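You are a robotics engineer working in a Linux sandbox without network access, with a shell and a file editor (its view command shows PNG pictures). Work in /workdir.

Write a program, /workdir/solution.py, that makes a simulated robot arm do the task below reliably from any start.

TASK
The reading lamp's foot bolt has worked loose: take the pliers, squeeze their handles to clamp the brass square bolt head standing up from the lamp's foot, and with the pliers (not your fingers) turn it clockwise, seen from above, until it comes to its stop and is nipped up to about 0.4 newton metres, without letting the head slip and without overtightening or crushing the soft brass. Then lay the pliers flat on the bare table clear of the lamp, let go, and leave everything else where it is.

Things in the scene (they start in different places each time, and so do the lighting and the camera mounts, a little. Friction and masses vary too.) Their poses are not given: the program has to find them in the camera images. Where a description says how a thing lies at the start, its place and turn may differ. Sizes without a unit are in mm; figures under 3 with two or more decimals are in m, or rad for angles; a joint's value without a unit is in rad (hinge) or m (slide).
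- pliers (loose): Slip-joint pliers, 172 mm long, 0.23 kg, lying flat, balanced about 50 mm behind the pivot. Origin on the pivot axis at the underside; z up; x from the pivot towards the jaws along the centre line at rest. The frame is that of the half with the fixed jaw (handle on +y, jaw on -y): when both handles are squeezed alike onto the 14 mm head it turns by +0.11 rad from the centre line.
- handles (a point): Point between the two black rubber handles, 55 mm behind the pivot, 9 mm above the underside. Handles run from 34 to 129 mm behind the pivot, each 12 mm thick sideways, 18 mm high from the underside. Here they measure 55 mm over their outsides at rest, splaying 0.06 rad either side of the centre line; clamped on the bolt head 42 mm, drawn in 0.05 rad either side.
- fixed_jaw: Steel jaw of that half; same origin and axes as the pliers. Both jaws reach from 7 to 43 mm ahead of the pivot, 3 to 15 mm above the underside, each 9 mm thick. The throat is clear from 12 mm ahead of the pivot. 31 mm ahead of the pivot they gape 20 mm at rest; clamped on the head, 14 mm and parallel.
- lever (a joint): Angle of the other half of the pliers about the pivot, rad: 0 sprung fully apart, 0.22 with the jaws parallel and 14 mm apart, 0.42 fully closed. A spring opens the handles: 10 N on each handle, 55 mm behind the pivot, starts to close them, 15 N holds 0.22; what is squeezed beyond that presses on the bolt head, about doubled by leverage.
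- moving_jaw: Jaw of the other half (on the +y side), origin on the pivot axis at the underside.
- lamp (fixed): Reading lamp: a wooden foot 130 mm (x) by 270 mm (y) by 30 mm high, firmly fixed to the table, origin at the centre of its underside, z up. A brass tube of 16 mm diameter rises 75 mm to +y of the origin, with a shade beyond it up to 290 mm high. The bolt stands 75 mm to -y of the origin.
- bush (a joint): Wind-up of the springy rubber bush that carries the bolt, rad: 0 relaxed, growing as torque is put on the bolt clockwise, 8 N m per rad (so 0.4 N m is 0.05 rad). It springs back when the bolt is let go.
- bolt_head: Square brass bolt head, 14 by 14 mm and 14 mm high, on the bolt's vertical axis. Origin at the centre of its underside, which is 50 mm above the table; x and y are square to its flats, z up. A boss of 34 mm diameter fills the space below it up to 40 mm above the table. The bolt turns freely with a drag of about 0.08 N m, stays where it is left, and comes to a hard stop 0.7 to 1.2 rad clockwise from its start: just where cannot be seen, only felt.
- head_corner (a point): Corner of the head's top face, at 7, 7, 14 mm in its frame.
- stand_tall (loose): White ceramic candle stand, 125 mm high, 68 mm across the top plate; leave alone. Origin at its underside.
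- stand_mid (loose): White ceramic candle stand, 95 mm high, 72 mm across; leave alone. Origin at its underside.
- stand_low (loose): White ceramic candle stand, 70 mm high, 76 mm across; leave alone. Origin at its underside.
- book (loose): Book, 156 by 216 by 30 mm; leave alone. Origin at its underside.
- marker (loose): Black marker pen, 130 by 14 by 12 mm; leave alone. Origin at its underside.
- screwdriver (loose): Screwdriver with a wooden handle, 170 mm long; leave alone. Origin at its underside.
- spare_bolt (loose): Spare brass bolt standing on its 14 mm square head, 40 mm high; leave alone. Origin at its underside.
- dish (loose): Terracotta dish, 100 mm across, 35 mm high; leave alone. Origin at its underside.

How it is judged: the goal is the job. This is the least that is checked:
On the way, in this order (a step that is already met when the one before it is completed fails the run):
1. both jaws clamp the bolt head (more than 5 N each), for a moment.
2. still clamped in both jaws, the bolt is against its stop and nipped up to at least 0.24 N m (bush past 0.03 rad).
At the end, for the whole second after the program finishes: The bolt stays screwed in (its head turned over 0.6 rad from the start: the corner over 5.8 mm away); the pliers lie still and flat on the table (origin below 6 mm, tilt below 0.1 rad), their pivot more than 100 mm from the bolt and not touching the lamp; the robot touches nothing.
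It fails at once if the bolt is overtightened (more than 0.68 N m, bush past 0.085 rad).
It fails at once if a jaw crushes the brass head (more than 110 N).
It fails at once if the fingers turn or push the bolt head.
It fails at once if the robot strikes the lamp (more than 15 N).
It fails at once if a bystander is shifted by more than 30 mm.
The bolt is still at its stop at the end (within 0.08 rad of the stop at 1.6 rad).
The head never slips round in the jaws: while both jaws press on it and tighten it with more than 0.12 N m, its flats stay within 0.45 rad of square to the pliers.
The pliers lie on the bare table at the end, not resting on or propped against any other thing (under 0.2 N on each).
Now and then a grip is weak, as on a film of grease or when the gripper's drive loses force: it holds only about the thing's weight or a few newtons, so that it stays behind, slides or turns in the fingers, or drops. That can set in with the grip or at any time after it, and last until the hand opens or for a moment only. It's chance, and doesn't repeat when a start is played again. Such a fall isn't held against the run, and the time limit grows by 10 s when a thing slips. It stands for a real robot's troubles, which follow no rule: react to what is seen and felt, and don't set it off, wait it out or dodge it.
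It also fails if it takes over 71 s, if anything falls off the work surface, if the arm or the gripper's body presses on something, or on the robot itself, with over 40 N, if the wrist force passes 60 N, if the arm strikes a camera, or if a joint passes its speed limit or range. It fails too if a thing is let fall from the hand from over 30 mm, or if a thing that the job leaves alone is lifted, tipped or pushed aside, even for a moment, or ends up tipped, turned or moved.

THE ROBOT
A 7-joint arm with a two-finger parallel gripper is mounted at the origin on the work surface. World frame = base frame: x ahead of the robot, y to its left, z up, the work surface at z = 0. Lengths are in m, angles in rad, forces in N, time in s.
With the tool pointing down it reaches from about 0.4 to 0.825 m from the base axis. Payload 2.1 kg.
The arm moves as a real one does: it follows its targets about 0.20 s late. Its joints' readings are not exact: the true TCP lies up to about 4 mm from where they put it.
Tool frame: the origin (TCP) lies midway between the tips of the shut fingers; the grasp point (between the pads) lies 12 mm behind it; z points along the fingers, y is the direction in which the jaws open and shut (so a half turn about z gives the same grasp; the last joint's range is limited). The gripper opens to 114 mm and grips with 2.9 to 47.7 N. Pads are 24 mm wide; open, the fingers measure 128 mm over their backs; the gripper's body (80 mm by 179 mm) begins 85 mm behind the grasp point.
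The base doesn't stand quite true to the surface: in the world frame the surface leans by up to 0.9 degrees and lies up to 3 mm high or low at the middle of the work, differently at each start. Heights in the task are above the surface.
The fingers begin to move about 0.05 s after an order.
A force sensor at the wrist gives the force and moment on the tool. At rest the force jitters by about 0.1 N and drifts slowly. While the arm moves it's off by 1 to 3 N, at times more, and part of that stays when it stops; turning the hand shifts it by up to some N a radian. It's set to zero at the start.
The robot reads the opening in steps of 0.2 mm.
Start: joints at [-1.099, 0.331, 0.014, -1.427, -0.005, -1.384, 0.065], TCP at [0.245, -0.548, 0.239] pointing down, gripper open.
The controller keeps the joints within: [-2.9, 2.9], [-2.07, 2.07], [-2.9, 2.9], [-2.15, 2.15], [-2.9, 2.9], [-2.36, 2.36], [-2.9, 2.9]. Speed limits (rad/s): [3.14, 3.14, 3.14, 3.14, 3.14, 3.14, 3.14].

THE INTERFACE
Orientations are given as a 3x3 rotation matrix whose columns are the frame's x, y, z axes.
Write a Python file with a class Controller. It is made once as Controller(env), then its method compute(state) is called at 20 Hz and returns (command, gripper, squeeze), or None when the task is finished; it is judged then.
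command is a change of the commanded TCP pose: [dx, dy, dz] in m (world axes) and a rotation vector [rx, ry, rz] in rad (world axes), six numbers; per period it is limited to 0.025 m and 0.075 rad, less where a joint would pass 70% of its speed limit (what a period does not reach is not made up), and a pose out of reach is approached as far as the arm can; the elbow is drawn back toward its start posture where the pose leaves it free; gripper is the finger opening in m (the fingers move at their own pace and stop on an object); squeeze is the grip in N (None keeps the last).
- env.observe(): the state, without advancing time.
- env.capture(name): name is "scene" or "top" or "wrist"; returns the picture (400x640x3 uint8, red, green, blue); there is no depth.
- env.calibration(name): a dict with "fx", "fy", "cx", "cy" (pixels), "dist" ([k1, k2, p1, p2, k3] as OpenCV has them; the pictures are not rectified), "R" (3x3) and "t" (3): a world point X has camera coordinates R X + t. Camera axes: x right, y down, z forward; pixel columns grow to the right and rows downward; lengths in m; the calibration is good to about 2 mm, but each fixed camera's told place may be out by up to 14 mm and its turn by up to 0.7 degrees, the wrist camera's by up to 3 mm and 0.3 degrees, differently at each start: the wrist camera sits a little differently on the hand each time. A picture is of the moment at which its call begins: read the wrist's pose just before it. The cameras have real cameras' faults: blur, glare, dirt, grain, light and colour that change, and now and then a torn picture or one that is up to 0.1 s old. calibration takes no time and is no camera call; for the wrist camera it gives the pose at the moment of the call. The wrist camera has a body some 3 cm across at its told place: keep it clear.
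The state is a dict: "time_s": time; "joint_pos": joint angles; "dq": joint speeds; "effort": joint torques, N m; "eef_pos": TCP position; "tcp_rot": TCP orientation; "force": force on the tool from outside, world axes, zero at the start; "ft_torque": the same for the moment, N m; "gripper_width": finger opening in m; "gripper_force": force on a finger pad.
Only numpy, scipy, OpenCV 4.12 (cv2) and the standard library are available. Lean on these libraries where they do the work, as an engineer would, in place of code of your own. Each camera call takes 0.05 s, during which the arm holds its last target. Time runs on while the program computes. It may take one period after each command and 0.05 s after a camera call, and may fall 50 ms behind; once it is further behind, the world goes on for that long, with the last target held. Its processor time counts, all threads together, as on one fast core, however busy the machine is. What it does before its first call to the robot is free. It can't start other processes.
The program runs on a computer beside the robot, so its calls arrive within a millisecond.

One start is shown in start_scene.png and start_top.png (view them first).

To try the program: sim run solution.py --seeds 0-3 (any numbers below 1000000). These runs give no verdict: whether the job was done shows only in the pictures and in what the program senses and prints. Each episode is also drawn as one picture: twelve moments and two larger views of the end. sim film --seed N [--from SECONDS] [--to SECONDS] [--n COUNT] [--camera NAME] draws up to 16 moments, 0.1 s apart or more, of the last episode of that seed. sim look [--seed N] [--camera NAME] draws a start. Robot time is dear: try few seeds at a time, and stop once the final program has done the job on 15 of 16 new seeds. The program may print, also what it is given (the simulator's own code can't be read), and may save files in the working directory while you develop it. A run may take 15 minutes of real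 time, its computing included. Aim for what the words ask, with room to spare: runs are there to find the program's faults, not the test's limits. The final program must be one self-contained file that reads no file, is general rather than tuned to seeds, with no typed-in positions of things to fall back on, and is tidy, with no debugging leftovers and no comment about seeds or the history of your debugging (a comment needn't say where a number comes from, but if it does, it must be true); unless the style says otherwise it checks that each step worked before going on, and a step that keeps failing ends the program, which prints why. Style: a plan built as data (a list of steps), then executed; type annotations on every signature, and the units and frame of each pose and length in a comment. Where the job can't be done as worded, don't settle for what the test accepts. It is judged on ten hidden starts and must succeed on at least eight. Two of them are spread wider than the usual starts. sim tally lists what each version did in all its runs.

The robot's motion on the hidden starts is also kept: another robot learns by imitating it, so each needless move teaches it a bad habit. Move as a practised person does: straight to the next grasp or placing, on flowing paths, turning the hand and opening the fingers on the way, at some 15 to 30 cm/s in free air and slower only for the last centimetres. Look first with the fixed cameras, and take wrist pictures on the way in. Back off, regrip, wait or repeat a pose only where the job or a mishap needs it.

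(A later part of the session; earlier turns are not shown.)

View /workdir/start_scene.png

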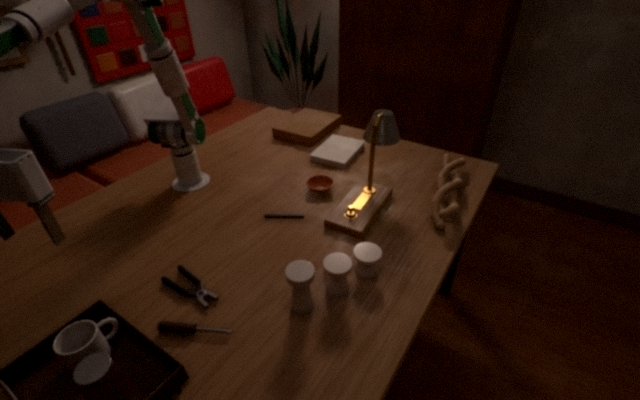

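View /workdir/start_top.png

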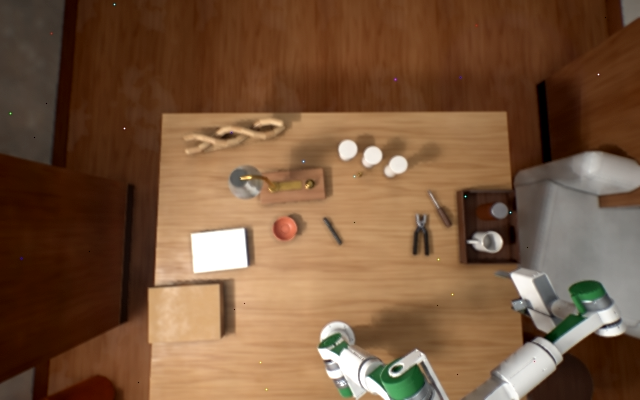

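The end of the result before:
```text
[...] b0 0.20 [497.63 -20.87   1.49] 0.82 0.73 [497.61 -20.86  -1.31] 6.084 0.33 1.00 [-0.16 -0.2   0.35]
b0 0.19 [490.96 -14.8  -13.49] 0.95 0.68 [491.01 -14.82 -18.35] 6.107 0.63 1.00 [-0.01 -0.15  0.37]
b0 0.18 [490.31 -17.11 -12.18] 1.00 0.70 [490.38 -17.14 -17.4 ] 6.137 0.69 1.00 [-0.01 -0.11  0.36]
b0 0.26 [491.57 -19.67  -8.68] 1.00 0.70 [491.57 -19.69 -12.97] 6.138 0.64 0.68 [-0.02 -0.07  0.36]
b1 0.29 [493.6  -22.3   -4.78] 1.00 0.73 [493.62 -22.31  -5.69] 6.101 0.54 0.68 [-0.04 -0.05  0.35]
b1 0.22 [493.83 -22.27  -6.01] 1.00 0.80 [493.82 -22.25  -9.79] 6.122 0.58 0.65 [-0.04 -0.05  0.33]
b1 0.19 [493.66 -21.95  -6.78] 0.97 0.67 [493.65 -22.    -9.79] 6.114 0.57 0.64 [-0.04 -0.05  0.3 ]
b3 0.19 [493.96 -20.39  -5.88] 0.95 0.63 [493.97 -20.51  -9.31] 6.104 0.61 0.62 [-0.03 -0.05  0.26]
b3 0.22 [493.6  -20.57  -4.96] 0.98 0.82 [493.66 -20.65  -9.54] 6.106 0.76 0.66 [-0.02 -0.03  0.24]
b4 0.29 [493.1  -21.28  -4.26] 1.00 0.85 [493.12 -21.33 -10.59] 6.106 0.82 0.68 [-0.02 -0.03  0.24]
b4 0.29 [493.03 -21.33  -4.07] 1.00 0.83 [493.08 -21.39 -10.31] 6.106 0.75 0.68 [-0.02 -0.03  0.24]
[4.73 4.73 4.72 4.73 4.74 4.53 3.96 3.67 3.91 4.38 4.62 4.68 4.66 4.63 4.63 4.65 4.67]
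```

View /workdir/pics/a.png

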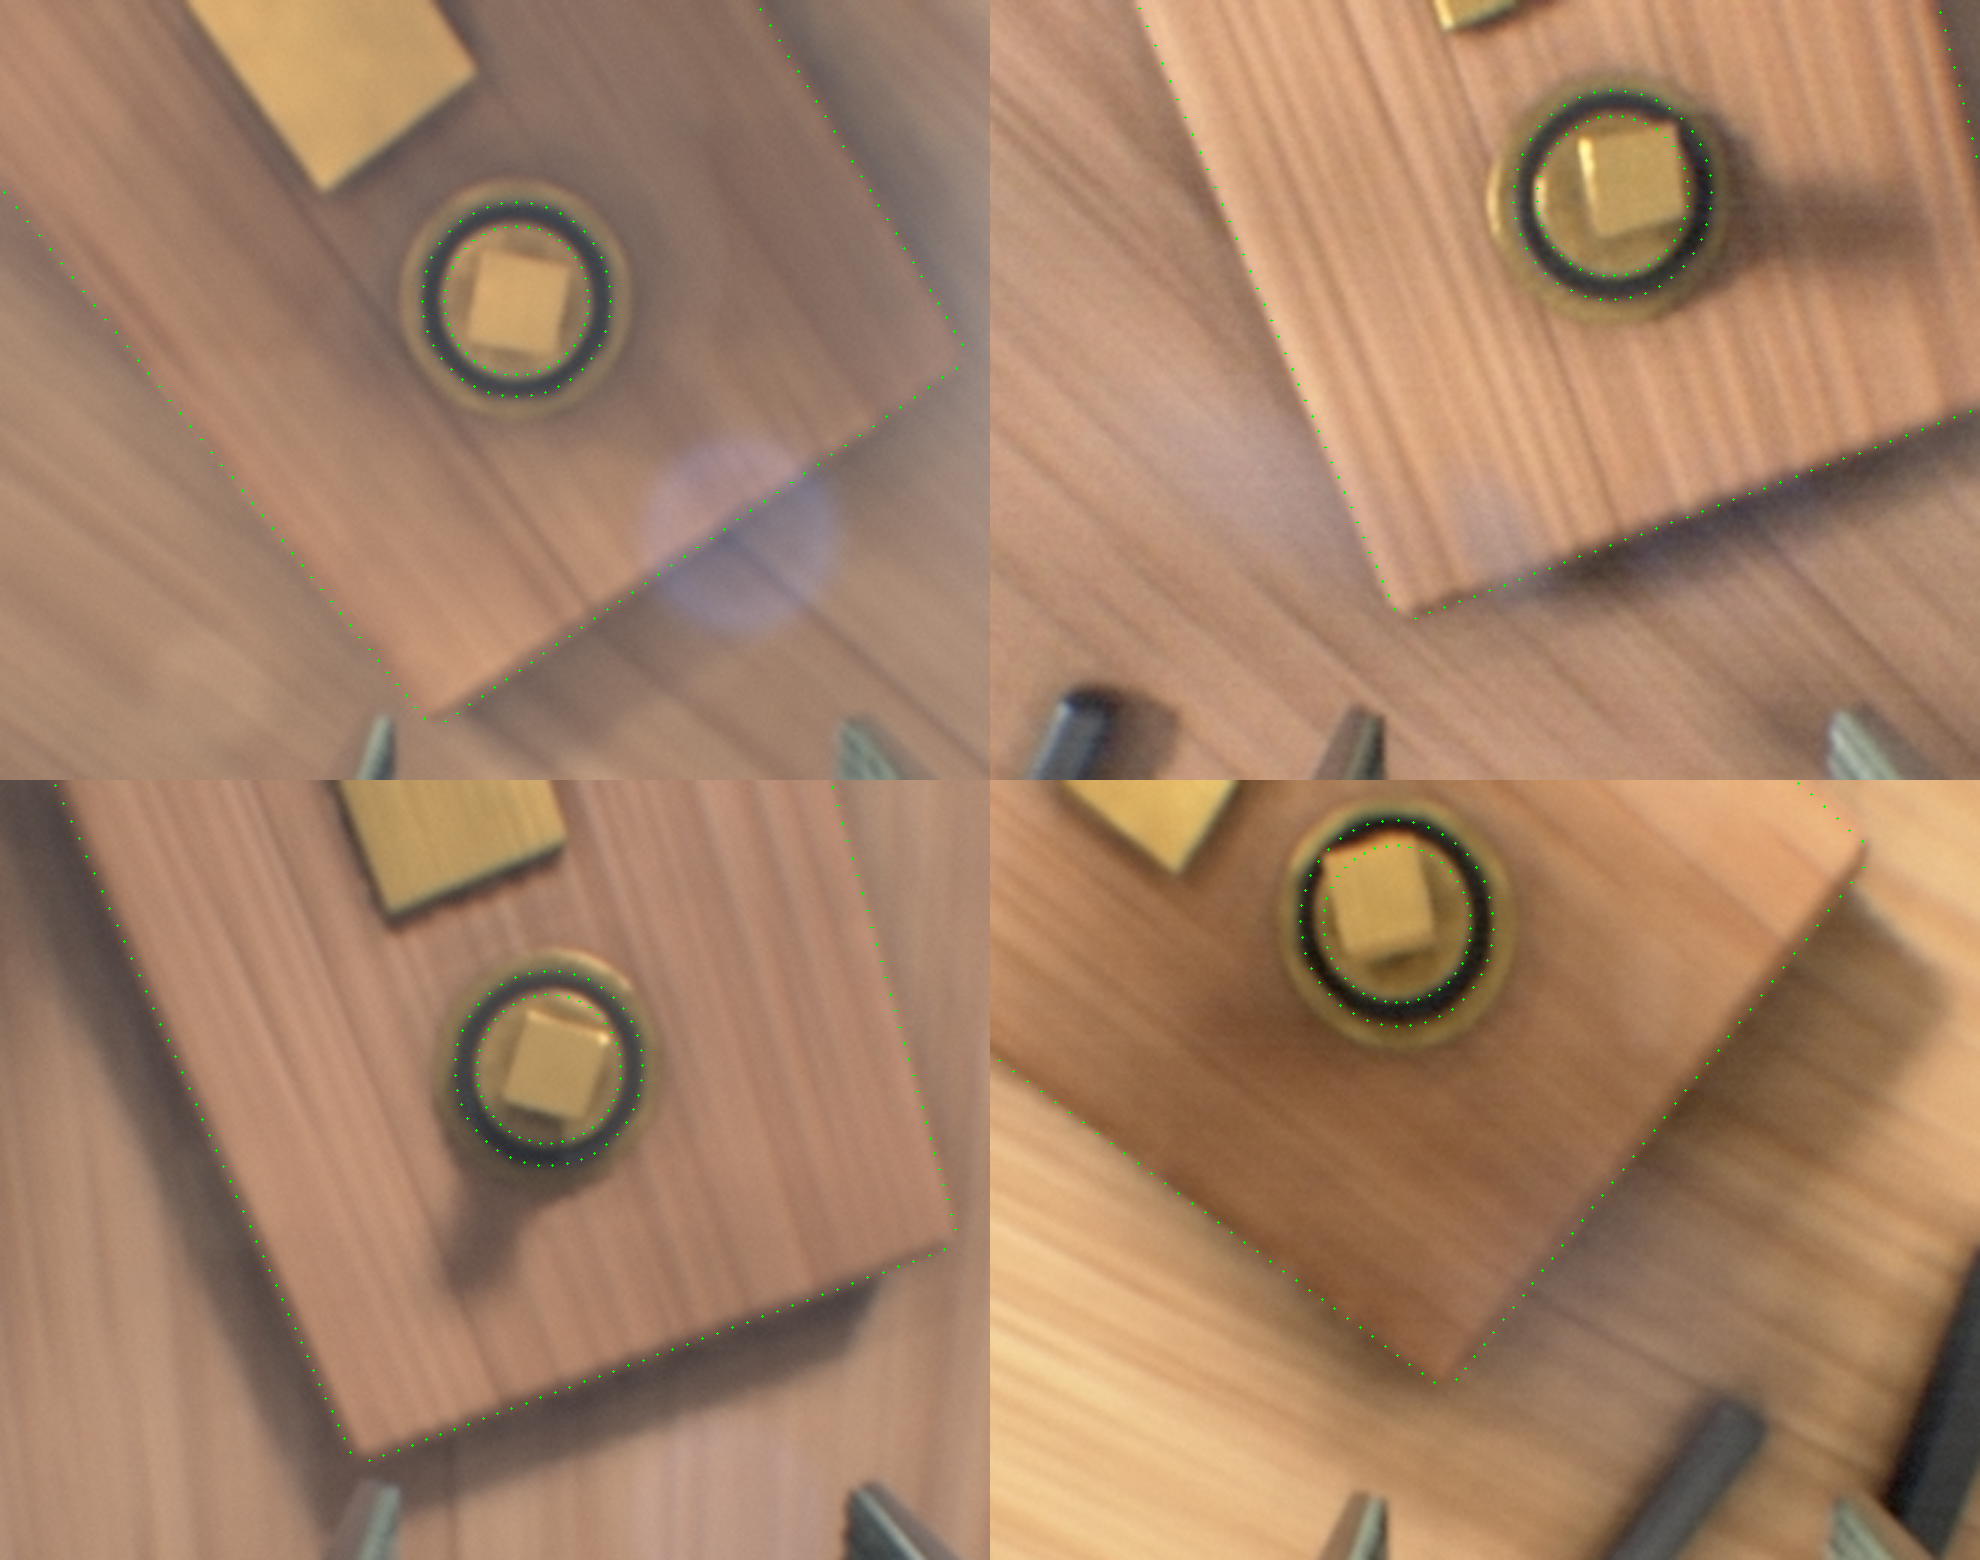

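```bash
cd /workdir; python3 - <<'E'
s=open('dev/p1_vision.py').read()
def rep(a,b):
    global s
    assert a in s,a
    s=s.replace(a,b)
rep("RING_RADII = (0.013, 0.017)  # the black ring on top of the boss","BOSS_RADIUS = 0.017\nRING_RADIUS = 0.015  # middle of the black ring that shows on top of the boss")
rep("RING_RADII[1], 0, 0, 60","BOSS_RADIUS, 0, 0, 60")
a=s.index("RING_OUTLINE =");b=s.index("HEAD_OUTLINE =")
s=s[:a]+"RING_OUTLINE = circle_outline(RING_RADIUS, BOSS_Z, 0.0035, 60)\n"+s[b:]
rep('''def pliers_parts(''','''def prism(polygon: Array, low: float, high: float) -> Array:
    return np.array([[*corner[:2], z] for corner in polygon for z in (low, high)])


def pliers_parts(''')
a=s.index("def edge_profiles");b=s.index("def find_ring")
s=s[:a]+'''def search_lines(view: View, pose: Pose, outline: Array,
                 offsets: Array) -> tuple[Array, Array, Array]:
    """For each outline point: its place (m, world), its normal in the picture, and the pixels
    that lie at offsets (pixels) along that normal."""
    axes = rotation(pose)
    points = outline[:, :3] @ axes.T + pose[:3]
    normals = outline[:, 3:5] @ axes[:, :2].T
    facing = ((view.centre - points) * normals).sum(1) > 0
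    points -= np.outer(facing * outline[:, 5], axes[:, 2])
    pixels = view.project(points)
    along = view.project(points + 1e-4 * np.cross(axes[:, 2], normals)) - pixels
    across = turn2d(along, np.pi / 2) / (np.linalg.norm(along, axis=1, keepdims=True) + 1e-9)
    return points, across, pixels[:, None] + offsets[:, None] * across[:, None]


def colour_step(view: View, lines: Array, across: Array) -> Array:
    step = 0.75 * across[:, None]
    return view.sample(lines + step) - view.sample(lines - step)


def edge_strength(view: View, lines: Array, across: Array) -> Array:
    return np.linalg.norm(colour_step(view, lines, across), axis=2)


def dark_line_strength(view: View, lines: Array, across: Array) -> Array:
    step = 4.2 * across[:, None]
    return (view.sample(lines + step) + view.sample(lines - step) - 2 * view.sample(lines))[..., 0]


class Fit(NamedTuple):
    pose: Pose
    matched: float  # share of the outline in sight that was found in the picture
    seen: float  # share of the outline in sight


def fit_outline(view: View, outline: Array, guess: Pose, spread: Array, reaches: Sequence[float],
                feature: Callable[[View, Array, Array], Array] = edge_strength) -> Fit:
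    """Draw an outline onto a picture, searching reaches (pixels) to either side in turn.
    spread is the guess's uncertainty (m and rad, ordered as a Pose)."""
    pose = guess.copy()
    for reach in reaches:
        offsets = np.arange(-reach, reach + 0.1, 0.25)
        points, across, lines = search_lines(view, pose, outline, offsets)
        strength = cv2.GaussianBlur(feature(view, lines, across), (7, 1), 1.5)
        peak = strength.argmax(1)
        seen = view.sees(lines).all(1)
        found = seen & (peak > 0) & (peak < len(offsets) - 1) & (strength.max(1) > 0.04)
        miss = offsets[peak]
        local, pixels = (points - pose[:3]) @ rotation(pose), view.project(points)
        jacobian = np.array([((view.project(place(pose + nudge, local)) - pixels) * across).sum(1)
                             for nudge in 1e-5 * np.eye(6)]).T / 1e-5 * spread
        change = np.zeros(6)
        for _ in range(4):
            weight = found / (1 + ((miss - jacobian @ change) / (0.25 * reach)) ** 2)
            change = np.linalg.solve(jacobian.T * weight @ jacobian + np.eye(6),
                                     jacobian.T @ (weight * miss) - (pose - guess) / spread)
        pose += change * spread
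    matched = found & (np.abs(miss - jacobian @ change) < 1.2)
    return Fit(pose, float(matched.sum() / max(seen.sum(), 1)), float(seen.mean()))


'''+s[b:]
a=s.index("    _, _, slope, seen = edge_profiles");b=s.index("    return np.sqrt(np.linalg.norm(np.median")
s=s[:a]+'''    _, across, lines = search_lines(view, make_pose(*bolt[:3]), outlines, offsets)
    steps = colour_step(view, lines, across) * view.sees(lines)[..., None]
    sides = steps.reshape(len(HEAD_YAWS), 4, -1, len(offsets), 3)
'''+s[b:]
rep("astype(np.uint8), 31)","astype(np.uint8), 51)")
s+='''

# ------------------------------------------------------------------------------------ planning

def lattice(xs: Any, ys: Any, zs: Any) -> Array:
    return np.stack(np.meshgrid(xs, ys, zs), -1).reshape(-1, 3)


# Points on the gripper's body, the fingers and the wrist camera: m, hand frame.
HAND_HULL = np.vstack([lattice([-0.03, 0.0, 0.03], np.linspace(-0.09, 0.09, 11), [0.097, 0.12, 0.19]),
                       lattice([-0.012, 0.012], [-0.043, 0.043], [0.0, 0.025, 0.05, 0.075]),
                       lattice([0.06, 0.098], [-0.002, 0.035], [0.16, 0.2])])
# Points on the underside of the pliers: m, pliers frame.
PLIERS_HULL = np.vstack([lattice(np.linspace(TAIL_X, -0.034, 7), [-0.031, 0.0, 0.031], [0.0]),
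                         lattice(np.linspace(-0.017, TIP_X, 5), [-0.02, 0.0, 0.02], [0.0])])
WRIST = np.array([0.0, 0.0, 0.33])  # m, hand frame
REACH = (0.385, 0.81)  # of the wrist from the base axis, m
TIP_GAP = 0.003  # finger tips above the underside of the pliers, m
BITE_Z = 0.048  # underside of the pliers with the jaws level with the head: m, bolt frame
FULL_TURN = 1.35  # the most the bolt can need, with the play of the grip, rad
HEADINGS = np.arange(180) * np.pi / 90  # of the pliers at the bolt: rad, world


class Surroundings:
    """What the fixed cameras show, and where that leaves room for the hand."""

    def __init__(self, top: View, scene: View) -> None:
        self.lamp, self.lamp_score = find_lamp(top, scene)
        self.stands = find_stands(top, scene)
        self.clutter = [clutter_map(view) for view in (top, scene)]

    def clearance(self, points: Array) -> float:
        """Least gap (m) from points (m, world) to the stands and to the lamp's tube and shade."""
        tube, shade = self.lamp[:2] + turn2d([[0, TUBE_Y], [0, TUBE_Y + 0.075]], self.lamp[3])
        posts = np.vstack([self.stands, [*tube, 0.012, 0.29], [*shade, 0.06, 0.29]])
        beside = np.linalg.norm(points[:, None, :2] - posts[:, :2], axis=2) - posts[:, 2]
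        return float(np.maximum(beside, points[:, 2:] - posts[:, 3]).min())

    def room(self, hand: Pose, held: Optional[Pose] = None) -> float:
        """Least gap (m) round the hand and the pliers held in it (hand frame), or to the arm's reach."""
        hull = HAND_HULL if held is None else np.vstack([HAND_HULL, place(held, PLIERS_HULL)])
        radius = np.hypot(*place(hand, WRIST)[:2])
        return min(self.clearance(place(hand, hull)), radius - REACH[0] + 0.05, REACH[1] - radius + 0.03)

    def foot_gap(self, xy: Array) -> Array:
        """Level distance (m) of places (m, world) from the lamp's foot."""
        local = turn2d(xy - self.lamp[:2], -self.lamp[3]) - [0, TUBE_Y / 2]
        return (np.abs(local) - [0.065, 0.135]).max(-1)

    def choose_grip(self, pliers: Pose) -> Pose:
        """The hand's pose in the pliers frame: upright, unless it must lean to miss something."""
        grips = [make_pose(GRIP_X - 0.008 * np.sin(lean), 0.0, TIP_GAP + 0.009 * abs(np.sin(lean)),
                           pitch=lean) for lean in np.arange(-7, 6) * 0.1]
        return max(grips, key=lambda g: min(self.room(compose(pliers, g)), 0.014) - 0.006 * abs(g[4]))

    def travel_height(self, start: Pose, end: Pose, held: Optional[Pose], lowest: float) -> float:
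        """The lowest TCP height (m, world) from lowest up that is clear between two hand poses."""
        for z in np.arange(lowest, 0.165, 0.015):
            path = np.linspace(start, end, 14)
            path[:, 2] = z
            if min(self.room(pose, held) for pose in path) > 0.03:
                return float(z)
        return max(lowest, 0.165)

    def free_turns(self, bolt: Pose, held: Pose) -> tuple[Array, Array]:
        """For each of HEADINGS: the free clockwise turn (rad), and the least gap (m) in a full one."""
        gaps = np.array([self.room(hand_at_bolt(bolt, heading, held), held) for heading in HEADINGS])
        ahead = np.array([np.roll(gaps, k) for k in range(int(FULL_TURN / HEADINGS[1]) + 2)])
        least = np.minimum.accumulate(ahead)
        return ((least > 0.010).sum(0) - 1) * HEADINGS[1], least[-1]

    def choose_spot(self, pliers: Pose, held: Pose) -> Pose:
        """A pose for the pliers on the bare table, a short way from their present one."""
        disc = cv2.getStructuringElement(cv2.MORPH_ELLIPSE, (19, 19))
        top, scene = (np.clip(clutter - 3.5, 0, 6) for clutter in self.clutter)
        busy = cv2.dilate((top + 0.5 * scene + 50 * (self.foot_gap(TABLE.xy) < 0.01)).astype(np.float32), disc)
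        spots = TABLE.xy[::3, ::3].reshape(-1, 2)
        spots = spots[(np.linalg.norm(spots - self.lamp[:2], axis=1) > 0.14)
                      & (np.abs(spots - TABLE_CENTRE) < TABLE_HALF - 0.1).all(1)]
        options = []
        for turn in np.arange(-4, 5) * 0.3:
            yaw = pliers[3] + turn
            grips = spots + turn2d([GRIP_X, 0], yaw)
            cost = (TABLE.lookup(busy, spots[:, None] + turn2d(PLIERS_HULL[:, :2], yaw)).max(1) * 0.2
                    + np.linalg.norm(grips - place(pliers, np.array([GRIP_X, 0, 0]))[:2], axis=1)
                    + 0.1 * abs(turn) + 10 * np.clip(0.41 - np.hypot(*grips.T), 0, None))
            options += [(cost[i], make_pose(*spots[i], 0.0, yaw)) for i in np.argsort(cost)[:8]]
        return min(options, key=lambda option: option[0]
                   + 5 * (self.room(hand_for(option[1], held), held) < 0.025))[1]


def reachable(hand: Pose) -> Pose:
    """The same hand pose with its yaw on the turn that lies in the last joint's range."""
    outward = np.arctan2(hand[1], hand[0])
    return np.r_[hand[:3], outward + wrap(hand[3] - outward), hand[4:]]


def hand_for(pliers: Pose, held: Pose) -> Pose:
    """The hand pose that brings the pliers, held as given (hand frame), to a pose."""
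    return reachable(compose(pliers, invert(held)))


def hand_at_bolt(bolt: Pose, heading: float, held: Pose, offset: Any = (0.0, 0.0, 0.0)) -> Pose:
    """The hand pose with the jaws offset (m, pliers frame) from the head, at a heading (rad, world)."""
    bite = make_pose(*(np.array([-BITE_X, 0.0, BITE_Z]) + offset))
    return hand_for(compose(make_pose(*bolt[:3], heading), bite), held)


# -------------------------------------------------------------------------------------- motion

PERIOD = 0.05  # s
FREE_SPEED, NEAR_SPEED, TOUCH_SPEED = 0.26, 0.15, 0.04  # m/s
TURN_SPEED = 1.3  # rad/s
SMOOTHING = 6  # periods over which the route's corners are rounded
TOOL_TO_HAND = np.diag([1.0, -1.0, -1.0])


class Arm:
    """Leads the hand smoothly after a goal that runs ahead of it along straight lines."""

    def __init__(self, state: dict) -> None:
        self.pose = reachable(self.read(state))
        self.goal = self.pose.copy()
        self.trail = deque([self.pose.copy()] * SMOOTHING, SMOOTHING)
        self.sent = self.pose.copy()  # sum of the commands
        self.expected = self.pose.copy()  # the same after the arm's lag
        self.slack = np.zeros(6)  # steady difference between reading and command
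        self.opening, self.squeeze = float(state["gripper_width"]), 20.0  # m, N
        self.in_contact = False
        self.state, self.time = state, float(state["time_s"])
        self.before = self.sent
        self.speed = 0.0  # of the hand and what it holds, m/s

    @staticmethod
    def read(state: dict) -> Pose:
        return pose_from(state["eef_pos"], state["tcp_rot"] @ TOOL_TO_HAND)

    def update(self, state: dict) -> None:
        elapsed = max(state["time_s"] - self.time, PERIOD)
        pose = self.read(state)
        pose[3] = self.pose[3] + wrap(pose[3] - self.pose[3])
        self.speed = span(pose - self.pose) / elapsed
        self.state, self.time, self.pose = state, state["time_s"], pose
        for target, lasted in ((self.before, PERIOD), (self.sent, elapsed - PERIOD)):
            self.expected += (target - self.expected) * (1 - np.exp(-lasted / 0.15))
        if not self.in_contact:
            self.slack += (pose - self.expected - self.slack) * 0.15 / (1 + self.speed / 0.03)

    def tick(self) -> Command:
        """The next command; the goal waits for the hand when a period's limit holds it back."""
        self.trail.append(self.goal.copy())
        change = np.mean(self.trail, 0) - self.slack - self.sent
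        change /= max(1.0, np.linalg.norm(change[:3]) / 0.024, np.linalg.norm(change[3:]) / 0.072)
        self.before, self.sent = self.sent, self.sent + change
        turn = Rotation.from_matrix(rotation(self.sent) @ rotation(self.before).T).as_rotvec()
        return np.r_[change[:3], turn], self.opening, self.squeeze

    def advance(self, target: Pose, speed: float) -> bool:
        """Move the goal one period towards a pose at a speed (m/s); True once it is there."""
        rest = target - self.goal
        periods = max(np.linalg.norm(rest[:3]) / speed, np.linalg.norm(rest[3:]) / TURN_SPEED) / PERIOD
        self.goal = self.goal + rest / max(periods, 1.0)
        return periods <= 1.0

    def steer(self, target: Pose) -> None:
        """Set the goal with no smoothing, for stopping and for work under force control."""
        self.goal = target.copy()
        self.trail.extend([target.copy()] * SMOOTHING)

    def wrench(self) -> Array:
        """Force (N) and moment (N m) on the tool, world axes."""
        return np.r_[self.state["force"], self.state["ft_torque"]]


def span(change: Array) -> float:
    """About how far (m) a change of the hand's pose moves the jaws."""
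    return float(np.linalg.norm(change * [1, 1, 1, 0.1, 0.1, 0.1]))


# ------------------------------------------------------------------------------------- the job

OPEN_WIDTH, CARRY_WIDTH = 0.070, 0.0535  # m
CARRY_SQUEEZE, CLAMP_SQUEEZE = 20.0, 44.0  # N
NIP_TORQUE, DRAG_TORQUE = 0.40, 0.08  # N m
LOOK_OFFSET = (0.0, -0.045, 0.05)  # jaws beside the bolt, out of the camera's way: m, pliers frame
ENTRY_OFFSET = (-0.026, 0.0, 0.0)  # jaws just short of the head: m, pliers frame
PICTURE_GAP = 0.28  # between wrist pictures on the move, s


class Job:
    """What is known about the scene, and the actions that the plan is made of."""

    def __init__(self, env: Any, arm: Arm) -> None:
        self.env, self.arm = env, arm
        self.around: Optional[Surroundings] = None
        self.pliers = make_pose()  # where they lie
        self.grip = make_pose()  # the hand in the pliers frame
        self.held = make_pose()  # the pliers in the hand frame
        self.sightings = 0
        self.bolt = make_pose()
        self.bolt_views = []
        self.heading = 0.0
        self.turned = 0.0
        self.pictured = -1.0

    def fixed_view(self, name: str) -> View:
        pictures = np.sort([self.env.capture(name) for _ in range(3)], 0)
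        return View(pictures[1], self.env.calibration(name))

    def wrist_view(self) -> tuple[View, Pose]:
        """A wrist picture with the fingers masked, and the hand's pose when it was taken."""
        state, calibration = self.env.observe(), self.env.calibration("wrist")
        view, hand = View(self.env.capture("wrist"), calibration), Arm.read(state)
        inner = state["gripper_width"] / 2
        for side in (1, -1):
            view.hide(place(hand, prism(rectangle(-0.013, 0.013, side * inner, side * (inner + 0.012)), 0.0, 0.1)))
        view.visible[-35:] = 0
        self.pictured = state["time_s"]
        return view, hand

    def picture_due(self) -> bool:
        return self.arm.time - self.pictured > (PICTURE_GAP if self.arm.speed > 0.04 else 0.12)

    def glide(self, target: Callable[[], Pose], speed: float, watch: Callable[[], None] = lambda: None) -> Action:
        arrived = False
        while not arrived:
            watch()
            arrived = self.arm.advance(target(), speed)
            yield self.arm.tick()

    def follow(self, target, done, limit, watch=lambda: None) -> Action:
        end = self.arm.time + limit
        while not done() and self.arm.time < end:
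            watch()
            self.arm.advance(target(), NEAR_SPEED)
            yield self.arm.tick()

    def survey(self) -> Action:
        top, scene = self.fixed_view("top"), self.fixed_view("scene")
        self.around = Surroundings(top, scene)
        self.pliers, score = find_pliers(top, TABLE, 0.0, np.arange(60) * np.pi / 30)
        self.bolt = self.around.lamp.copy()
        yield self.arm.tick()
        if self.around.lamp_score < 0.3 or score < 0.4:
            raise StepFailed("the fixed cameras do not show the lamp and the pliers")

    def sight_pliers(self) -> None:
        if not self.picture_due() or np.linalg.norm(self.arm.pose[:2] - self.pliers[:2]) > 0.2:
            return
        view, _ = self.wrist_view()
        grid = Grid(place(self.pliers, np.array([-0.043, 0, 0])), 0.14, 0.003)
        guess, score = find_pliers(view, grid, self.pliers[2], self.pliers[3] + np.arange(-3, 4) * 0.06)
        fit = fit_outline(view, pliers_outline(), guess, np.array([0.01, 0.01, 0.01, 0.1, 0.005, 0.005]), (8, 6, 4, 3, 2.5))
        self.note('pliers', score, fit)
        if score > 0.3 and fit.matched > 0.6 and fit.seen > 0.7:
            agrees = np.linalg.norm(fit.pose[:2] - self.pliers[:2]) < 0.003
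            self.sightings = self.sightings + 1 if agrees else 1
            self.pliers = make_pose(*fit.pose[:4])

    def note(self, *a):
        pass

    def reach_pliers(self) -> Action:
        arm = self.arm
        self.sightings = 0
        self.grip = self.around.choose_grip(self.pliers)
        first = reachable(compose(self.pliers, self.grip))
        self.note('grip', self.grip, self.around.room(first))

        def above(height: float) -> Pose:
            hand = compose(self.pliers, self.grip) + make_pose(z=height)
            hand[3] = first[3] + wrap(hand[3] - first[3])
            return hand

        def lined_up() -> bool:
            return self.sightings >= 2 and span((arm.pose - above(0.0)) * [1, 1, 0, 1, 1, 1]) < 0.005 and arm.pose[2] < above(0.08)[2]

        arm.opening, arm.in_contact = OPEN_WIDTH, False
        height = self.around.travel_height(arm.pose, first, None, 0.11)
        yield from self.glide(lambda: above(height), FREE_SPEED, self.sight_pliers)
        yield from self.glide(lambda: above(0.03), 0.2, self.sight_pliers)
        yield from self.follow(lambda: above(0.03), lined_up, 2.0, self.sight_pliers)
        if self.sightings < 2:
            raise StepFailed("the wrist camera does not show the pliers")
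        yield from self.glide(lambda: above(0.0), 0.06, self.sight_pliers)
        yield from self.follow(lambda: above(0.0), lambda: span(arm.pose - above(0.0)) < 0.0015, 1.0)

    def grip_pliers(self) -> Action:
        arm = self.arm
        arm.opening, arm.squeeze = CARRY_WIDTH, CARRY_SQUEEZE
        yield from self.follow(lambda: arm.goal, lambda: False, 0.8)
        self.held = compose(invert(arm.pose), self.pliers)
        self.note('held0', self.held)
        self.held[[1, 3]] = 0
        self.sight_held(*self.wrist_view())

    def lever(self) -> float:
        return float(np.interp(self.arm.state["gripper_width"], [0.035, 0.0432, 0.0484, 0.0564], [0.42, 0.22, 0.12, 0.0]))

    def sight_held(self, view: View, hand: Pose) -> None:
        fit = fit_outline(view, pliers_outline(self.lever()), compose(hand, self.held), np.array([0.005, 0.005, 0.005, 0.05, 0.05, 0.003]), (7, 4, 3, 2.5))
        held = compose(invert(hand), fit.pose)
        self.note('held', held, fit.matched, fit.seen)
        if fit.matched > 0.6:
            self.held[[0, 1, 3]] = held[[0, 1, 3]]

    def sight_bolt(self) -> None:
        if not self.picture_due():
            return
        view, hand = self.wrist_view()
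        self.sight_held(view, hand)
        if np.linalg.norm(view.centre[:2] - self.bolt[:2]) > 0.16:
            return
        for polygons in pliers_parts(self.lever()).values():
            for polygon in polygons:
                view.hide(place(compose(hand, self.held), prism(polygon, 0.0, 0.018)))
        guess, contrast = find_ring(view, self.bolt, 0.012 if len(self.bolt_views) > 2 else 0.04)
        view.hide(guess[:3] + prism(circle_outline(0.008, 0, 0, 8), 0.05, HEAD_TOP_Z))
        fit = fit_outline(view, RING_OUTLINE, guess, np.array([0.01, 0.01, 0.03, 1e-4, 1e-4, 1e-4]), (3, 2, 2), dark_line_strength)
        self.note('ring', contrast, fit, self.arm.speed)
        if contrast < 0.12 or fit.matched < 0.8 or fit.seen < 0.65:
            return
        view.visible[:] = 1
        scores = head_yaw_scores(view, fit.pose)
        distance = np.linalg.norm(view.centre - fit.pose[:3])
        self.bolt_views.append((fit.pose[:3], scores * (0.28 / distance) ** 4, (fit.seen * 0.28 / distance) ** 4 / (1 + (self.arm.speed / 0.04) ** 2)))
        places, scores, weights = map(np.array, zip(*self.bolt_views))
        self.bolt = make_pose(*np.average(places, 0, weights), HEAD_YAWS[scores.sum(0).argmax()])
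        self.note('bolt', self.bolt, HEAD_YAWS[scores[-1].argmax()], weights[-1])
        self.choose_heading()

    def choose_heading(self) -> None:
        free, gaps = self.turns
        merit = (np.minimum(free, FULL_TURN - self.turned) + 4 * np.minimum(gaps, 0.03)
                 - 0.03 * np.abs(wrap(HEADINGS - self.heading)))
        if self.bolt_views:
            merit[np.abs(wrap(HEADINGS - self.bolt[3], np.pi / 2)) > HEADINGS[1] / 2] = -np.inf
        else:
            merit = sum(np.roll(merit, k) for k in range(-22, 23))
        self.heading, self.free_turn = HEADINGS[merit.argmax()], free[merit.argmax()]
        self.note('heading', self.heading, self.free_turn, gaps[merit.argmax()])

    def at_bolt(self, offset=(0.0, 0.0, 0.0)) -> Pose:
        return hand_at_bolt(self.bolt, self.heading, self.held, offset)

    def carry_to_bolt(self) -> Action:
        arm = self.arm
        self.bolt_views = []
        self.turns = self.around.free_turns(self.around.lamp, self.held)
        self.heading = np.arctan2(self.bolt[1], self.bolt[0]) + FULL_TURN / 2
        self.choose_heading()
        lifted = arm.goal.copy()
        lifted[2] = self.around.travel_height(arm.pose, self.at_bolt(LOOK_OFFSET), self.held, 0.1)
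        high = make_pose(z=max(0.0, lifted[2] - self.at_bolt(LOOK_OFFSET)[2]))
        yield from self.glide(lambda: lifted, 0.2)
        yield from self.glide(lambda: self.at_bolt(LOOK_OFFSET) + high, FREE_SPEED, self.sight_bolt)
        yield from self.glide(lambda: self.at_bolt(LOOK_OFFSET), NEAR_SPEED, self.sight_bolt)
        sure = lambda: sum(v[2] for v in self.bolt_views) > 1.2
        yield from self.follow(lambda: self.at_bolt(LOOK_OFFSET), sure, 3.0, self.sight_bolt)
        if not sure():
            raise StepFailed("the wrist camera does not show the bolt")

    def seat_jaws(self) -> Action:
        arm = self.arm
        entry = lambda: self.at_bolt(ENTRY_OFFSET)
        yield from self.glide(entry, NEAR_SPEED)
        yield from self.follow(entry, lambda: span(arm.pose - entry()) < 0.004, 1.5)
        yield from self.glide(self.at_bolt, TOUCH_SPEED)
        yield from self.follow(self.at_bolt, lambda: span(arm.pose - self.at_bolt()) < 0.001, 1.0)
        self.sight_held(*self.wrist_view())

    def clamp(self) -> Action:
        arm = self.arm
        arm.in_contact = True
        self.zero = arm.wrench()
        arm.opening = 0.03
        for k in range(20):
            arm.squeeze = min(CLAMP_SQUEEZE, 14 + 2.5 * k)
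            self.comply()
            yield arm.tick()
        self.sight_held(*self.wrist_view())

    def comply(self) -> None:
        force = (self.arm.wrench() - self.zero)[:3]
        self.arm.steer(self.arm.goal + np.r_[np.clip(2e-5 * force, -3e-4, 3e-4), 0, 0, 0])

    def tighten(self) -> Action:
        arm = self.arm
        bite = place(self.held, np.array([BITE_X, 0, 0.009]))
        start = arm.pose[3]
        history = []
        while start - arm.pose[3] < self.free_turn:
            w = arm.wrench() - self.zero
            r = rotation(arm.pose) @ bite
            torque = w[5] - np.cross(r, w[:3])[2]
            history.append(torque)
            base = np.median(history[-30:-8]) if len(history) > 20 else 0.08
            self.note('turn', start - arm.goal[3], start - arm.pose[3], torque, np.r_[w[:3] @ rotation(arm.pose), w[3:] @ rotation(arm.pose)], arm.state['gripper_width'], arm.state['gripper_force'])
            if np.mean(history[-2:]) - base > 0.22:
                break
            self.comply()
            centre = place(arm.goal, bite)
            goal = arm.goal - make_pose(yaw=(0.3 if start - arm.goal[3] < 0.55 else 0.1) * PERIOD)
            goal[:3] += centre - place(goal, bite)
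            arm.steer(goal)
            yield arm.tick()
        for k in range(16):
            w = arm.wrench() - self.zero
            torque = w[5] - np.cross(rotation(arm.pose) @ bite, w[:3])[2]
            self.note('turn', start - arm.goal[3], start - arm.pose[3], torque, np.r_[w[:3] @ rotation(arm.pose), w[3:] @ rotation(arm.pose)], arm.state['gripper_width'], arm.state['gripper_force'])
            yield arm.tick()
        self.sight_held(*self.wrist_view())

    def unclamp(self) -> Action:
        arm = self.arm
        for k in range(14):
            arm.opening = min(CARRY_WIDTH, 0.042 + 0.001 * k)
            yield arm.tick()
        arm.squeeze = CARRY_SQUEEZE
        up = arm.goal + make_pose(z=0.035)
        yield from self.glide(lambda: up, 0.1)
        arm.in_contact = False

    def lay_down(self) -> Action:
        arm = self.arm
        spot = self.around.choose_spot(compose(arm.pose, self.held), self.held)
        spot[2] = (self.pliers[2] + self.bolt[2]) / 2
        down = hand_for(spot, self.held)
        self.note('spot', spot)
        start, over = arm.goal.copy(), down.copy()
        start[2] = over[2] = self.around.travel_height(start, down, self.held, start[2])
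        watch = lambda: self.picture_due() and self.sight_held(*self.wrist_view())
        yield from self.glide(lambda: start, NEAR_SPEED)
        yield from self.glide(lambda: over, FREE_SPEED, watch)
        yield from self.glide(lambda: down + make_pose(z=0.015), NEAR_SPEED)
        recent = deque(maxlen=12)
        while arm.goal[2] > down[2] - 0.015:
            recent.append(arm.state["force"][2])
            if arm.pose[2] < down[2] + 0.012 and recent[-1] - np.median(recent) > 2.0:
                break
            arm.advance(down - make_pose(z=0.02), 0.02)
            yield arm.tick()
        self.note('touch', arm.pose, down)
        arm.in_contact = True
        arm.steer(arm.pose)
        yield from self.follow(lambda: arm.goal, lambda: False, 0.2)

    def let_go(self) -> Action:
        arm = self.arm
        arm.opening = OPEN_WIDTH + 0.004
        yield from self.follow(lambda: arm.goal, lambda: arm.state["gripper_width"] > OPEN_WIDTH - 0.004, 1.0)
        up = arm.goal + make_pose(z=0.07)
        yield from self.glide(lambda: up, NEAR_SPEED)
        yield from self.follow(lambda: up, lambda: span(arm.pose - up) < 0.005, 1.0)
        self.wrist_view()


class Controller:
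    def __init__(self, env: Any) -> None:
        self.arm = Arm(env.observe())
        self.job = Job(env, self.arm)
        self.commands = self.run()

    def run(self) -> Action:
        for step in "survey reach_pliers grip_pliers carry_to_bolt seat_jaws clamp tighten unclamp lay_down let_go".split():
            try:
                yield from getattr(self.job, step)()
            except StepFailed as e:
                print(step, e)
                return

    def compute(self, state: dict) -> Optional[Command]:
        self.arm.update(state)
        return next(self.commands, None)
'''
open('solution.py','w').write(s)
E
cat > dev/wrap.py <<'E'

import pickle,time,traceback,inspect
_N=[];_P=[];_L=[]
Job.note=lambda s,*a:_N.append((s.arm.time,)+pickle.loads(pickle.dumps(tuple(tuple(x) if isinstance(x,tuple) else x for x in a))))
class _Env:
    def __init__(s,e):s.e=e;s.observe=e.observe;s.calibration=e.calibration
    def capture(s,n):
        st=s.e.observe();c=s.e.calibration(n);im=s.e.capture(n);_P.append((n,st,c,im));return im
_C=Controller
class Controller(_C):
    def __init__(s,env):super().__init__(_Env(env));s.last=None
    def compute(s,st):
        try:c=super().compute(st)
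        except Exception:print(traceback.format_exc());c=None
        g=s.commands.gi_yieldfrom;name=g.__name__ if g else None
        if name!=s.last:s.job.note('STEP',name);s.last=name
        _L.append((name,st,s.arm.pose.copy(),s.arm.goal.copy(),s.arm.sent.copy(),s.arm.slack.copy(),c))
        if c is None or st['time_s']>69.5 and not hasattr(s,'d'):
            s.d=1
            f='data/r_%d.pkl'%time.time_ns();pickle.dump((_N,_P,_L),open(f,'wb'));print('LOG',f)
        return c
E
cat > dev/run.sh <<'E'
cd /workdir; cat solution.py $2 dev/wrap.py > dev/dbg.py; sim run dev/dbg.py --seeds $1 > dev/out.txt
awk '/^seed [0-9]+:/{s=$2;sub(":","",s)} /LOG/{system("mv "$2" data/r"s".pkl")}' dev/out.txt; grep -v LOG dev/out.txt
E
cat > dev/show.py <<'E'
import pickle,sys,numpy as np
np.set_printoptions(precision=4,suppress=True,linewidth=220)
def f(x):
    if isinstance(x,tuple):return ' '.join(map(f,x))
    if isinstance(x,(float,np.floating)):return '%.4f'%x
    return str(x)
for seed in sys.argv[1].split(','):
  N,P,L=pickle.load(open(f'data/r{seed}.pkl','rb'));print('==',seed)
  if sys.argv[2]=='log':
    for n,st,p,g,s,sl,c in L:
        if n in sys.argv[3:] or (sys.argv[3][0].isdigit() and float(sys.argv[3])<st['time_s']<float(sys.argv[4])):print('%.2f'%st['time_s'],n,np.round(p[:4]*1e3,1),np.round(st['force'],1),np.round(st['ft_torque'],2),'%.1f %.1f'%(st['gripper_width']*1e3,st['gripper_force']))
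  else:
    for n in N:
        if (n[1] in sys.argv[2:])!=(sys.argv[2]=='not'):print('%.2f'%n[0],f(n[1:]))
E
cat > dev/pics.py <<'E'
import pickle,sys,numpy as np,cv2
N,P,L=pickle.load(open(f'data/r{sys.argv[1]}.pkl','rb'))
P=[p for p in P if float(sys.argv[2])<p[1]['time_s']<float(sys.argv[3])]
if len(P)>12:P=[P[int(i)] for i in np.linspace(0,len(P)-1,12)]
o=[cv2.putText(p[3].copy(),'%.2f'%p[1]['time_s'],(5,25),0,.8,(0,255,0),2) for p in P]
while len(o)%3:o.append(o[0]*0)
cv2.imwrite('pics/a.png',np.vstack([np.hstack(o[i:i+3]) for i in range(0,len(o),3)])[...,::-1])
E
bash dev/run.sh 0,3; python3 dev/show.py 0 not turn; python3 dev/pics.py 0 4 70
```

View /workdir/pics/a.png

```text
seed 0: ran (23.54 s, 1.14 s of it while the program computed)
  peaks (forces smoothed over 0.04 s; joint_speed as a share of its limit): {'wrist_N': 9.96, 'joint_speed': 0.27}
  printed:
seed 3: ran (28.17 s, 1.07 s of it while the program computed)
  peaks (forces smoothed over 0.04 s; joint_speed as a share of its limit): {'wrist_N': 6.09, 'joint_speed': 0.4}
  printed:
seed 0 drawn, picture: /workdir/pics/film_18_0.png
seed 3 drawn, picture: /workdir/pics/film_18_3.png
2 run
== 0
0.00 STEP survey
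1.49 grip [-0.055  0.     0.003  0.     0.     0.   ] 0.0477
1.49 STEP reach_pliers
2.59 pliers 0.7341 [ 0.533  -0.2812 -0.006   6.1612 -0.0011  0.0004] 0.6048 1.0000
2.89 pliers 0.7333 [ 0.5324 -0.2828 -0.0051  6.1612 -0.0012  0.0007] 0.5868 0.9758
3.19 pliers 0.7051 [ 0.5319 -0.2844 -0.0015  6.1548 -0.0001  0.001 ] 0.7636 0.8871
3.49 pliers 0.7001 [ 0.5311 -0.2858 -0.0025  6.1376 -0.0011  0.0014] 0.8065 1.0000
3.79 pliers 0.7256 [ 0.5305 -0.2864 -0.0026  6.129  -0.001   0.0003] 0.7661 1.0000
4.09 pliers 0.6916 [ 0.5305 -0.2864 -0.0024  6.1293 -0.0036 -0.0002] 0.7419 1.0000
4.59 STEP grip_pliers
5.39 held0 [ 0.0566 -0.004  -0.0022 -0.0097 -0.0048 -0.0043]
5.39 held [ 0.0575 -0.0027  0.0008 -0.0203  0.0131 -0.0046] 0.6452 0.7500
5.39 heading 0.8378 1.3614 0.0836
5.39 STEP carry_to_bolt
6.24 held [ 0.0561 -0.0023  0.0027 -0.0186  0.1126 -0.0049] 0.9518 0.6694
6.54 held [ 0.0562 -0.0023  0.0026 -0.0176  0.1103 -0.0048] 0.8605 0.6935
6.84 held [ 0.0574 -0.0021  0.0042 -0.0115  0.0664 -0.0046] 0.7640 0.7177
7.14 held [ 0.0575 -0.002   0.0046 -0.0123  0.0657 -0.0046] 0.8068 0.7097
7.44 held [ 0.0578 -0.0018  0.0054 -0.0099  0.0555 -0.0045] 0.7727 0.7097
7.44 ring 0.2078 [ 0.6191  0.0453  0.0018 -0.7854  0.      0.    ] 1.0000 0.7333 0.2314
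7.44 bolt [0.6191 0.0453 0.0018 1.117  0.     0.    ] 1.1170 0.0031
7.44 heading 1.1170 1.3614 0.0769
7.74 held [ 0.0578 -0.0019  0.0052 -0.01    0.0481 -0.0046] 0.8750 0.7097
7.74 ring 0.3000 [ 0.6207  0.0422  0.0059  1.117  -0.      0.    ] 1.0000 0.9333 0.1833
7.74 bolt [0.6204 0.0427 0.0052 1.2566 0.     0.    ] 1.2566 0.0164
7.74 heading 1.2566 1.3614 0.0695
8.04 held [ 0.0572 -0.0023  0.0012 -0.0164  0.0357 -0.0049] 0.8152 0.7419
8.04 ring 0.3000 [ 0.621   0.0405  0.0027  1.2566 -0.     -0.    ] 1.0000 1.0000 0.1327
8.04 bolt [0.6208 0.0411 0.0034 1.2566 0.     0.    ] 1.2566 0.0521
8.04 heading 1.2566 1.3614 0.0695
8.34 held [ 0.0568 -0.0023  0.0025 -0.018   0.0704 -0.0049] 0.9195 0.7016
8.34 ring 0.3000 [ 0.6217  0.0404  0.0028  1.2566  0.     -0.    ] 1.0000 0.9333 0.1024
8.34 bolt [0.6213 0.0407 0.003  1.2915 0.     0.    ] 1.2915 0.0862
8.34 heading 1.2915 1.3614 0.0679
8.54 held [ 0.0564 -0.0023  0.0034 -0.0191  0.1023 -0.0049] 0.9639 0.6694
8.54 ring 0.3000 [ 0.6219  0.0407  0.0025  1.2915 -0.     -0.    ] 1.0000 0.9833 0.0334
8.54 bolt [0.6217 0.0407 0.0026 1.2566 0.     0.    ] 1.2566 0.5141
8.54 heading 1.2566 1.3614 0.0695
8.69 held [ 0.0563 -0.0023  0.0035 -0.0194  0.1066 -0.0049] 0.9639 0.6694
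8.69 ring 0.3000 [ 0.622   0.0406  0.0026  1.2566 -0.     -0.    ] 1.0000 1.0000 0.0206
8.69 bolt [0.6219 0.0407 0.0026 1.2566 0.     0.    ] 1.1868 0.7621
8.69 heading 1.2566 1.3614 0.0695
8.79 STEP seat_jaws
10.74 held [ 0.0568 -0.0023 -0.0025 -0.0166  0.0579 -0.0045] 0.7935 0.7419
10.74 STEP clamp
11.79 held [ 0.0573 -0.001   0.0094 -0.0274  0.0761 -0.0042] 0.4382 0.7177
11.79 STEP tighten
17.64 held [ 0.0569 -0.0009  0.01   -0.0256  0.0774 -0.0044] 0.5000 0.7097
17.64 STEP unclamp
18.74 spot [ 0.492  -0.054   0.0001  0.3921  0.      0.    ]
18.74 STEP lay_down
18.79 held [ 0.0556 -0.004  -0.0074 -0.0393  0.1153 -0.0042] 0.6818 0.7097
19.09 held [ 0.0548 -0.0044 -0.0087 -0.0459  0.1368 -0.0045] 0.6364 0.7097
20.89 touch [ 0.4391 -0.0755  0.0033  0.4036  0.0045  0.0032] [ 0.439  -0.0744  0.0025  0.4087  0.0047  0.0043]
21.09 STEP let_go
22.19 STEP None
```

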